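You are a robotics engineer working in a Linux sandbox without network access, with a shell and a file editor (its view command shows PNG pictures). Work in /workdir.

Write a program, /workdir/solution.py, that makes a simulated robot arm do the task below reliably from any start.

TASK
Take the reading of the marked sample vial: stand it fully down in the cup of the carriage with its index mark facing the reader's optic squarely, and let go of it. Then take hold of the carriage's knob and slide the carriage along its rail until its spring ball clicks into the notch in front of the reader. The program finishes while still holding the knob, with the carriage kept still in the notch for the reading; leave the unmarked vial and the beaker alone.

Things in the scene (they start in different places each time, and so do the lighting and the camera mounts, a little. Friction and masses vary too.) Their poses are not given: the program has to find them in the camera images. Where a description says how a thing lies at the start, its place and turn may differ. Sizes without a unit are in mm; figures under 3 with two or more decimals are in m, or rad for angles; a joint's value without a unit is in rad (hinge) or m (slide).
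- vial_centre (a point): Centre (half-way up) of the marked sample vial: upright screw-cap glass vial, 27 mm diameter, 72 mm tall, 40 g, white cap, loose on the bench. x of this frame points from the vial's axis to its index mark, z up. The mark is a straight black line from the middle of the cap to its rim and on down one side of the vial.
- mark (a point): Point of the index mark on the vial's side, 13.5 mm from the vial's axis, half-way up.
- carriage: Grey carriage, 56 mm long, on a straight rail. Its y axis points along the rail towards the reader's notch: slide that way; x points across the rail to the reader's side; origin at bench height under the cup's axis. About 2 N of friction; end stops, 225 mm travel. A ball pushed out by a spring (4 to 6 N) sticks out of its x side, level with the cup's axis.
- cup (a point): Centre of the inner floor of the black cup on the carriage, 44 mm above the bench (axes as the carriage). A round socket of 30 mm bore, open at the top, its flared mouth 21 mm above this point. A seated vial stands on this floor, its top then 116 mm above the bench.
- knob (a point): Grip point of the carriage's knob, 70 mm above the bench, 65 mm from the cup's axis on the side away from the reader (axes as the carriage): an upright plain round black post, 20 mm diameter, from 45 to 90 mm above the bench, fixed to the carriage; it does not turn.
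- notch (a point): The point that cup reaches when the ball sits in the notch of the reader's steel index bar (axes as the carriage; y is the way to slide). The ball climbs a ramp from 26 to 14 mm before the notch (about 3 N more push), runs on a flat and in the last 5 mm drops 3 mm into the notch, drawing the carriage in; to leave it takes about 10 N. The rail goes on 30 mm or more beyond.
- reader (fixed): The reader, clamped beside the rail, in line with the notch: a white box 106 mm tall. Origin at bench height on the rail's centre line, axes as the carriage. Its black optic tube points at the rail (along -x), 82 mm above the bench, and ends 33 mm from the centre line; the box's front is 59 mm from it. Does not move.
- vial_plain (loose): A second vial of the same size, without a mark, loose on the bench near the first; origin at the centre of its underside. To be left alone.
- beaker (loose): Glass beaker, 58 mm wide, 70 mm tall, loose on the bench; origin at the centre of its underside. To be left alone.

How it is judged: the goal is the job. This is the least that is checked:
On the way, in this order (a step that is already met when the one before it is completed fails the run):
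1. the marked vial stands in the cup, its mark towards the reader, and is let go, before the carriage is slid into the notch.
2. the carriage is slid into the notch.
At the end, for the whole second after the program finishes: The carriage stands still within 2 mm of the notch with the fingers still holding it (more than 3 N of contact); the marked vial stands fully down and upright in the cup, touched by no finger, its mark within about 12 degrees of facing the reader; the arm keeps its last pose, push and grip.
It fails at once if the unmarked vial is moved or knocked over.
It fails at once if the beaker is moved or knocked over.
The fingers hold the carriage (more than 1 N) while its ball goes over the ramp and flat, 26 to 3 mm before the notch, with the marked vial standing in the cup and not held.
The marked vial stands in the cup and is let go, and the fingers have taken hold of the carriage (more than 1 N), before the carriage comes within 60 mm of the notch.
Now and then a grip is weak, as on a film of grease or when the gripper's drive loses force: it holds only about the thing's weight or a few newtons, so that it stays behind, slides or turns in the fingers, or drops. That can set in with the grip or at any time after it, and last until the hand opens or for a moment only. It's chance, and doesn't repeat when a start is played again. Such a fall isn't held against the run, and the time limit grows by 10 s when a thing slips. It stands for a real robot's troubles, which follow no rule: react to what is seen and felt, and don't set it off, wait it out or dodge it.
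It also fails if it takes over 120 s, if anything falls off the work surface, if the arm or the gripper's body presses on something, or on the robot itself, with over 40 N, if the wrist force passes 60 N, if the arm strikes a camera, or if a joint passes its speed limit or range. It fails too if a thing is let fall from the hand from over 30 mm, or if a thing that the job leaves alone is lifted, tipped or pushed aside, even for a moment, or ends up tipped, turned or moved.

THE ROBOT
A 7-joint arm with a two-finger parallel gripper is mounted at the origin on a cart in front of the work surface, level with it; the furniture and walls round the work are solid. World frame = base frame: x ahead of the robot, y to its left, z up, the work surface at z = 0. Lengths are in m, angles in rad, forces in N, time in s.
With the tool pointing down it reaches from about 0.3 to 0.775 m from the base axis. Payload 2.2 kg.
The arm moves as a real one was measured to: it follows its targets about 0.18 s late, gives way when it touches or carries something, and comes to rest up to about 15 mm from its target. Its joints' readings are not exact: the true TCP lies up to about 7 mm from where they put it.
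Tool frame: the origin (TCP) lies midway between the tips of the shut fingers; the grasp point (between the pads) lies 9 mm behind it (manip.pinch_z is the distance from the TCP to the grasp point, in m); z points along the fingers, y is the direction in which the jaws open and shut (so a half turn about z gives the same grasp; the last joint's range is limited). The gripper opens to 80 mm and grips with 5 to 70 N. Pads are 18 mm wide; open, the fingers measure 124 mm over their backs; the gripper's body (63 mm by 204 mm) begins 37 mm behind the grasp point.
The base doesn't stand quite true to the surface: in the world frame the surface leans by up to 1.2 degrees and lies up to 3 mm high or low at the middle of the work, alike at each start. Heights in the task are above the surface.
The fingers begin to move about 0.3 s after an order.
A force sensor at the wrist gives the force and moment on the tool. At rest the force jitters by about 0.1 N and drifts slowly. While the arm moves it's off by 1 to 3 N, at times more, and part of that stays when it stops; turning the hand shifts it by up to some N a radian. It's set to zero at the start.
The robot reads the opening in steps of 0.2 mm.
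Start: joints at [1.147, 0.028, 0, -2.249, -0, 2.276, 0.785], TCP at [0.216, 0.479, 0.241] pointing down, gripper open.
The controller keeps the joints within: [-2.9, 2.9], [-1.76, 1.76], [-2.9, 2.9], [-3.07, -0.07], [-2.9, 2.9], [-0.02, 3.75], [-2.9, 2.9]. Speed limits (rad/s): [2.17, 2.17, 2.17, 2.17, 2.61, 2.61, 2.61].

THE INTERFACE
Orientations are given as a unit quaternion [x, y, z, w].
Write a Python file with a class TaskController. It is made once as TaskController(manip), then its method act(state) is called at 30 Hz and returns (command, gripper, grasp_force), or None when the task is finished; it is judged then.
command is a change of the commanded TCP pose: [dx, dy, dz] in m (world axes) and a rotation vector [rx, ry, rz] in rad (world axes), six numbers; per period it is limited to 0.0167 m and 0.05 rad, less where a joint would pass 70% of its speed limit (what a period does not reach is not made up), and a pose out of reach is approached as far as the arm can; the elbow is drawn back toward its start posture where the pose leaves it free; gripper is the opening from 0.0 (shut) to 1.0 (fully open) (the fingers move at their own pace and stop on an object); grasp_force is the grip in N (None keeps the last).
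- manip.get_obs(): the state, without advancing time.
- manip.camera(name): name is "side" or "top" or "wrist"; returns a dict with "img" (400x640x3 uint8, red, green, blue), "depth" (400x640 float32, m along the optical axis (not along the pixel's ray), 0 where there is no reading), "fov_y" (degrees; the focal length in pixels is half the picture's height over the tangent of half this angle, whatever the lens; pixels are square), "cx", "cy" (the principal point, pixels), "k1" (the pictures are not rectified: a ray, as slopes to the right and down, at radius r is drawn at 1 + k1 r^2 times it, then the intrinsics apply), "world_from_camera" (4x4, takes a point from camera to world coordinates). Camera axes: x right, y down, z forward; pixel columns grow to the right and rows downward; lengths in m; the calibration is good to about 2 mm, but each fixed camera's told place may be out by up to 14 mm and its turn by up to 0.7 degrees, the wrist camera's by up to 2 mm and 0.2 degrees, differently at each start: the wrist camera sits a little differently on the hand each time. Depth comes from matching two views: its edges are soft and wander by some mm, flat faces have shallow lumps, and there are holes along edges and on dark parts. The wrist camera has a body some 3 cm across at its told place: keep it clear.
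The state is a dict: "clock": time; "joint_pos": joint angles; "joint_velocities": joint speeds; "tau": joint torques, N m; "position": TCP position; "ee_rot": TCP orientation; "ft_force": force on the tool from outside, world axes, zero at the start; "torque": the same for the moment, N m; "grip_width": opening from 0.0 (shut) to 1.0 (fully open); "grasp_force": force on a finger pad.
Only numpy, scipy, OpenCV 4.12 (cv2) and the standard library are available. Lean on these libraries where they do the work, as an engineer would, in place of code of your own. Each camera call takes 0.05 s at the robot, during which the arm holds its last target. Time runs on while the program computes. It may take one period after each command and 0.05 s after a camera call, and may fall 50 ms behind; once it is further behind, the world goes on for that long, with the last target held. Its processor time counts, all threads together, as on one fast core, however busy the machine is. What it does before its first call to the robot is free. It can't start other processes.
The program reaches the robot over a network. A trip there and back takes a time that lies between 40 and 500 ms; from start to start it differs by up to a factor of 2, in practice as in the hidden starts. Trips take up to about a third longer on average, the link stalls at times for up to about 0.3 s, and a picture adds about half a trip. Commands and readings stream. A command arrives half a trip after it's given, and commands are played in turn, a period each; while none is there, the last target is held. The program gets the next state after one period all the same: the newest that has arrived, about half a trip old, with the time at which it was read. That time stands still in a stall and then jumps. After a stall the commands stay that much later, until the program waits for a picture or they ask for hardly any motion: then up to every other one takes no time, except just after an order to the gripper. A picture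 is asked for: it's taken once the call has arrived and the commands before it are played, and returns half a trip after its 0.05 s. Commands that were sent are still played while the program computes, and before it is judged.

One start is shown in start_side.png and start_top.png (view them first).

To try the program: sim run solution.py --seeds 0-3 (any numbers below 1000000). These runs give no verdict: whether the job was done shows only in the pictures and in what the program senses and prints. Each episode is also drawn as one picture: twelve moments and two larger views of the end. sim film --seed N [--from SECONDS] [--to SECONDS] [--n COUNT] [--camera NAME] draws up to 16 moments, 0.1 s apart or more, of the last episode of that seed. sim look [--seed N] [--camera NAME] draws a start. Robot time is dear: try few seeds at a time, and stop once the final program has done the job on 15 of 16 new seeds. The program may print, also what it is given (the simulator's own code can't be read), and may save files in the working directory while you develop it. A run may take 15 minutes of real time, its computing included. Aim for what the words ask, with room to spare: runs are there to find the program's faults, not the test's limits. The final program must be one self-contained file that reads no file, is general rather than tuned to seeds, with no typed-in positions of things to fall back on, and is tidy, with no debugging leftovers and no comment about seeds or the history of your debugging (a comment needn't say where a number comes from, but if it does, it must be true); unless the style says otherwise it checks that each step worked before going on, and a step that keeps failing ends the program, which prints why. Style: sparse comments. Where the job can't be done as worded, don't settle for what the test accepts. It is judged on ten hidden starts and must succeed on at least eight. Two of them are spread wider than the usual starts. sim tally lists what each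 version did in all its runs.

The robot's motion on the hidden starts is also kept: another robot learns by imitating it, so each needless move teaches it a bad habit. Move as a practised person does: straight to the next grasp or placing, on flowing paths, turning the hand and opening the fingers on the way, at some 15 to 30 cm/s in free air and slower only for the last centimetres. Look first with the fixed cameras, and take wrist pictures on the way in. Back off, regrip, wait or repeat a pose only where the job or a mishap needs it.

View /workdir/start_side.png

View /workdir/start_top.png

```bash
cd /workdir; ls -la; sim --help; sim run --help; sim look --help; sim film --help; python -V; nproc
```

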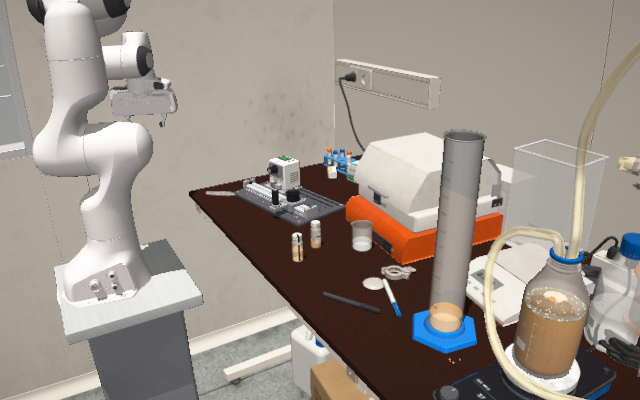

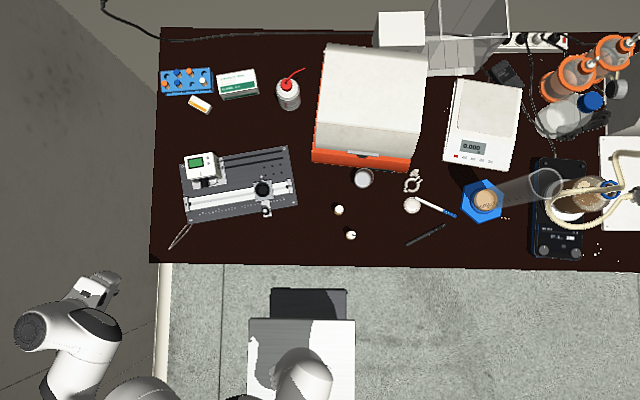

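```text
total 756
drwxr-xr-x  3 agent agent   4096 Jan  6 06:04 .
drwxr-xr-x 23 root  root    4096 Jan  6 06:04 ..
drwxr-xr-x  2 agent agent   4096 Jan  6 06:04 pics
-rw-r--r--  1 agent agent 366884 Jan  1  1970 start_side.png
-rw-r--r--  1 agent agent 392978 Jan  1  1970 start_top.png
usage: sim [-h] {run,look,film,tally} ...

positional arguments:
  {run,look,film,tally}

options:
  -h, --help            show this help message and exit
usage: sim run [-h] [--seeds SEEDS] [--film] program

positional arguments:
  program

options:
  -h, --help     show this help message and exit
  --seeds SEEDS
  --film
usage: sim look [-h] [--seed SEED] [--camera CAMERA]

options:
  -h, --help       show this help message and exit
  --seed SEED
  --camera CAMERA
usage: sim film [-h] [--seed SEED] [--from START] [--to STOP] [--n N]
                [--camera CAMERA]

options:
  -h, --help       show this help message and exit
  --seed SEED
  --from START
  --to STOP
  --n N
  --camera CAMERA
Python 3.13.15
4
```

```bash
cd /workdir; mkdir -p data; cat > grab.py <<'E'
import numpy as np, pickle, time, os
class TaskController:
    def __init__(s, m):
        s.m=m
        print([a for a in dir(m) if not a.startswith('_')], m.pinch_z)
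    def act(s, st):
        d={c:s.m.camera(c) for c in ('top','side','wrist')}
        d['st']=st
        print(st, s.m.get_obs()['clock'])
        for c in ('top','side','wrist'): print({k:v for k,v in d[c].items() if k not in('img','depth')})
        n=len(os.listdir('data'))
        pickle.dump(d,open('data/s%d_%d.pkl'%(n,int(abs(d['top']['world_from_camera'][0,3])*1e6)),'wb'))
        return None
E
sim run grab.py --seeds 0-1; ls data pics; sim tally
```

```bash
cd /workdir; for s in 0 1 2 3; do sim look --seed $s --camera top; done; sim look --seed 0 --camera wrist; sim look --seed 2
```

```text
seed 0: ran (2.96 s, 0.12 s of it while the program computed)
  peaks (forces smoothed over 0.04 s; joint_speed as a share of its limit): {'wrist_N': 0.05, 'joint_speed': 0.0}
  printed:
    ['MotionError', 'camera', 'get_obs', 'pinch_z'] 0.0088
    {'clock': 0.0, 'joint_pos': array([ 1.14689511e+00,  2.66750432e-02,  1.09488952e-04, -2.24793246e+00,
           -1.92192062e-07,  2.27616121e+00,  7.85409272e-01]), 'joint_velocities': array([-0.00186504, -0.0003543 , -0.00138157, -0.00010775,  0.0012293 ,
            0.00329623,  0.00011008]), 'tau': array([ -0.25875944, -29.21615244,  -0.19654902,  20.54557981,
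             0.4717544 ,   2.18837194,   0.22102715]), 'position': array([0.2160472 , 0.47890479, 0.24202348]), 'ee_rot': array([ 8.40008915e-01,  5.42572041e-01,  6.51806322e-04, -4.22672051e-04]), 'ft_force': array([0., 0., 0.]), 'torque': array([-0.00156379, -0.00101152, -0.00235219]), 'grasp_force': 0.0, 'grip_width': 1.0002484472049689} 1.4583
    {'fov_y': 47.75174054915269, 'cx': 317.06899940554996, 'cy': 202.6602862238746, 'k1': 0.025291156567402273, 'world_from_camera': array([[-0.00303098, -0.99617476,  0.08733071,  0.38857379],
           [-0.99987971,  0.00434745,  0.01488828, -0.04268249],
           [-0.015211  , -0.08727508, -0.99606811,  1.38129375],
           [ 0.        ,  0.        ,  0.        ,  1.        ]])}
    {'fov_y': 43.94837659944492, 'cx': 312.3472177044359, 'cy': 203.68747415106137, 'k1': -0.12067219170192421, 'world_from_camera': array([[ 0.86507067, -0.23289668,  0.44431057, -0.1023691 ],
           [-0.50022298, -0.33371744,  0.7990054 , -1.09719336],
           [-0.03781152, -0.91345049, -0.40518944,  0.59608722],
           [ 0.        ,  0.        ,  0.        ,  1.        ]])}
    {'fov_y': 65.06307559903425, 'cx': 317.52022461555924, 'cy': 198.06411887817413, 'k1': 0.003069753611492007, 'world_from_camera': array([[ 9.11542771e-01, -3.86221782e-01, -1.41147129e-01,
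             2.56108689e-01],
           [-4.11205075e-01, -8.56497452e-01, -3.11965544e-01,
             5.41767905e-01],
           [-4.04268191e-04,  3.42410353e-01, -9.39550418e-01,
             3.34446005e-01],
           [ 0.00000000e+00,  0.00000000e+00,  0.00000000e+00,
             1.00000000e+00]])}
seed 1: ran (3.04 s, 0.12 s of it while the program computed)
  peaks (forces smoothed over 0.04 s; joint_speed as a share of its limit): {'wrist_N': 0.05, 'joint_speed': 0.0}
  printed:
    ['MotionError', 'camera', 'get_obs', 'pinch_z'] 0.0088
    {'clock': 0.0, 'joint_pos': array([ 1.14690104e+00,  2.66804810e-02,  1.01214141e-04, -2.24793837e+00,
            1.48395225e-06,  2.27617690e+00,  7.85397544e-01]), 'joint_velocities': array([-0.00159249,  0.00033786,  0.0021743 ,  0.00150461,  0.00146325,
            0.00188151,  0.00064404]), 'tau': array([ -0.25577863, -29.1939724 ,  -0.18588626,  20.57198268,
             0.4915121 ,   2.19689063,   0.22067987]), 'position': array([0.2160484 , 0.47890486, 0.24201944]), 'ee_rot': array([ 8.40006661e-01,  5.42575528e-01,  6.53349806e-04, -4.24291586e-04]), 'ft_force': array([0., 0., 0.]), 'torque': array([ 0.00232116, -0.00531071,  0.00157123]), 'grasp_force': 0.0, 'grip_width': 1.0002484472049689} 1.5833
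    {'fov_y': 47.75174054915269, 'cx': 317.06899940554996, 'cy': 202.6602862238746, 'k1': 0.025291156567402273, 'world_from_camera': array([[-0.01900752, -0.99780072,  0.06350146,  0.3784327 ],
           [-0.99968796,  0.01999625,  0.01497107, -0.05017594],
           [-0.01620794, -0.06319708, -0.99786945,  1.37035608],
           [ 0.        ,  0.        ,  0.        ,  1.        ]])}
    {'fov_y': 43.94837659944492, 'cx': 312.3472177044359, 'cy': 203.68747415106137, 'k1': -0.12067219170192421, 'world_from_camera': array([[ 0.86964495, -0.23285612,  0.43531103, -0.08451229],
           [-0.49322051, -0.37187132,  0.7864129 , -1.09342705],
           [-0.02124136, -0.89860433, -0.43824543,  0.62027787],
           [ 0.        ,  0.        ,  0.        ,  1.        ]])}
    {'fov_y': 65.06307559903425, 'cx': 317.52022461555924, 'cy': 198.06411887817413, 'k1': 0.003069753611492007, 'world_from_camera': array([[ 9.11542673e-01, -3.86221986e-01, -1.41147203e-01,
             2.56108830e-01],
           [-4.11205292e-01, -8.56497361e-01, -3.11965509e-01,
             5.41767755e-01],
           [-4.04268037e-04,  3.42410351e-01, -9.39550418e-01,
             3.34445351e-01],
           [ 0.00000000e+00,  0.00000000e+00,  0.00000000e+00,
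             1.00000000e+00]])}
2 run
data:
s0_378432.pkl
s1_388573.pkl

pics:
version 1, grab.py: 2 runs, on seeds 0-1; peak wrist force 0 N, highest fall 0 mm, largest shift of a thing to be left alone 0 mm
The program as it stands hasn't run.
```

```text
picture: /workdir/pics/look_1.png
picture: /workdir/pics/look_2.png
picture: /workdir/pics/look_3.png
picture: /workdir/pics/look_4.png
picture: /workdir/pics/look_5.png
picture: /workdir/pics/look_6.png
```

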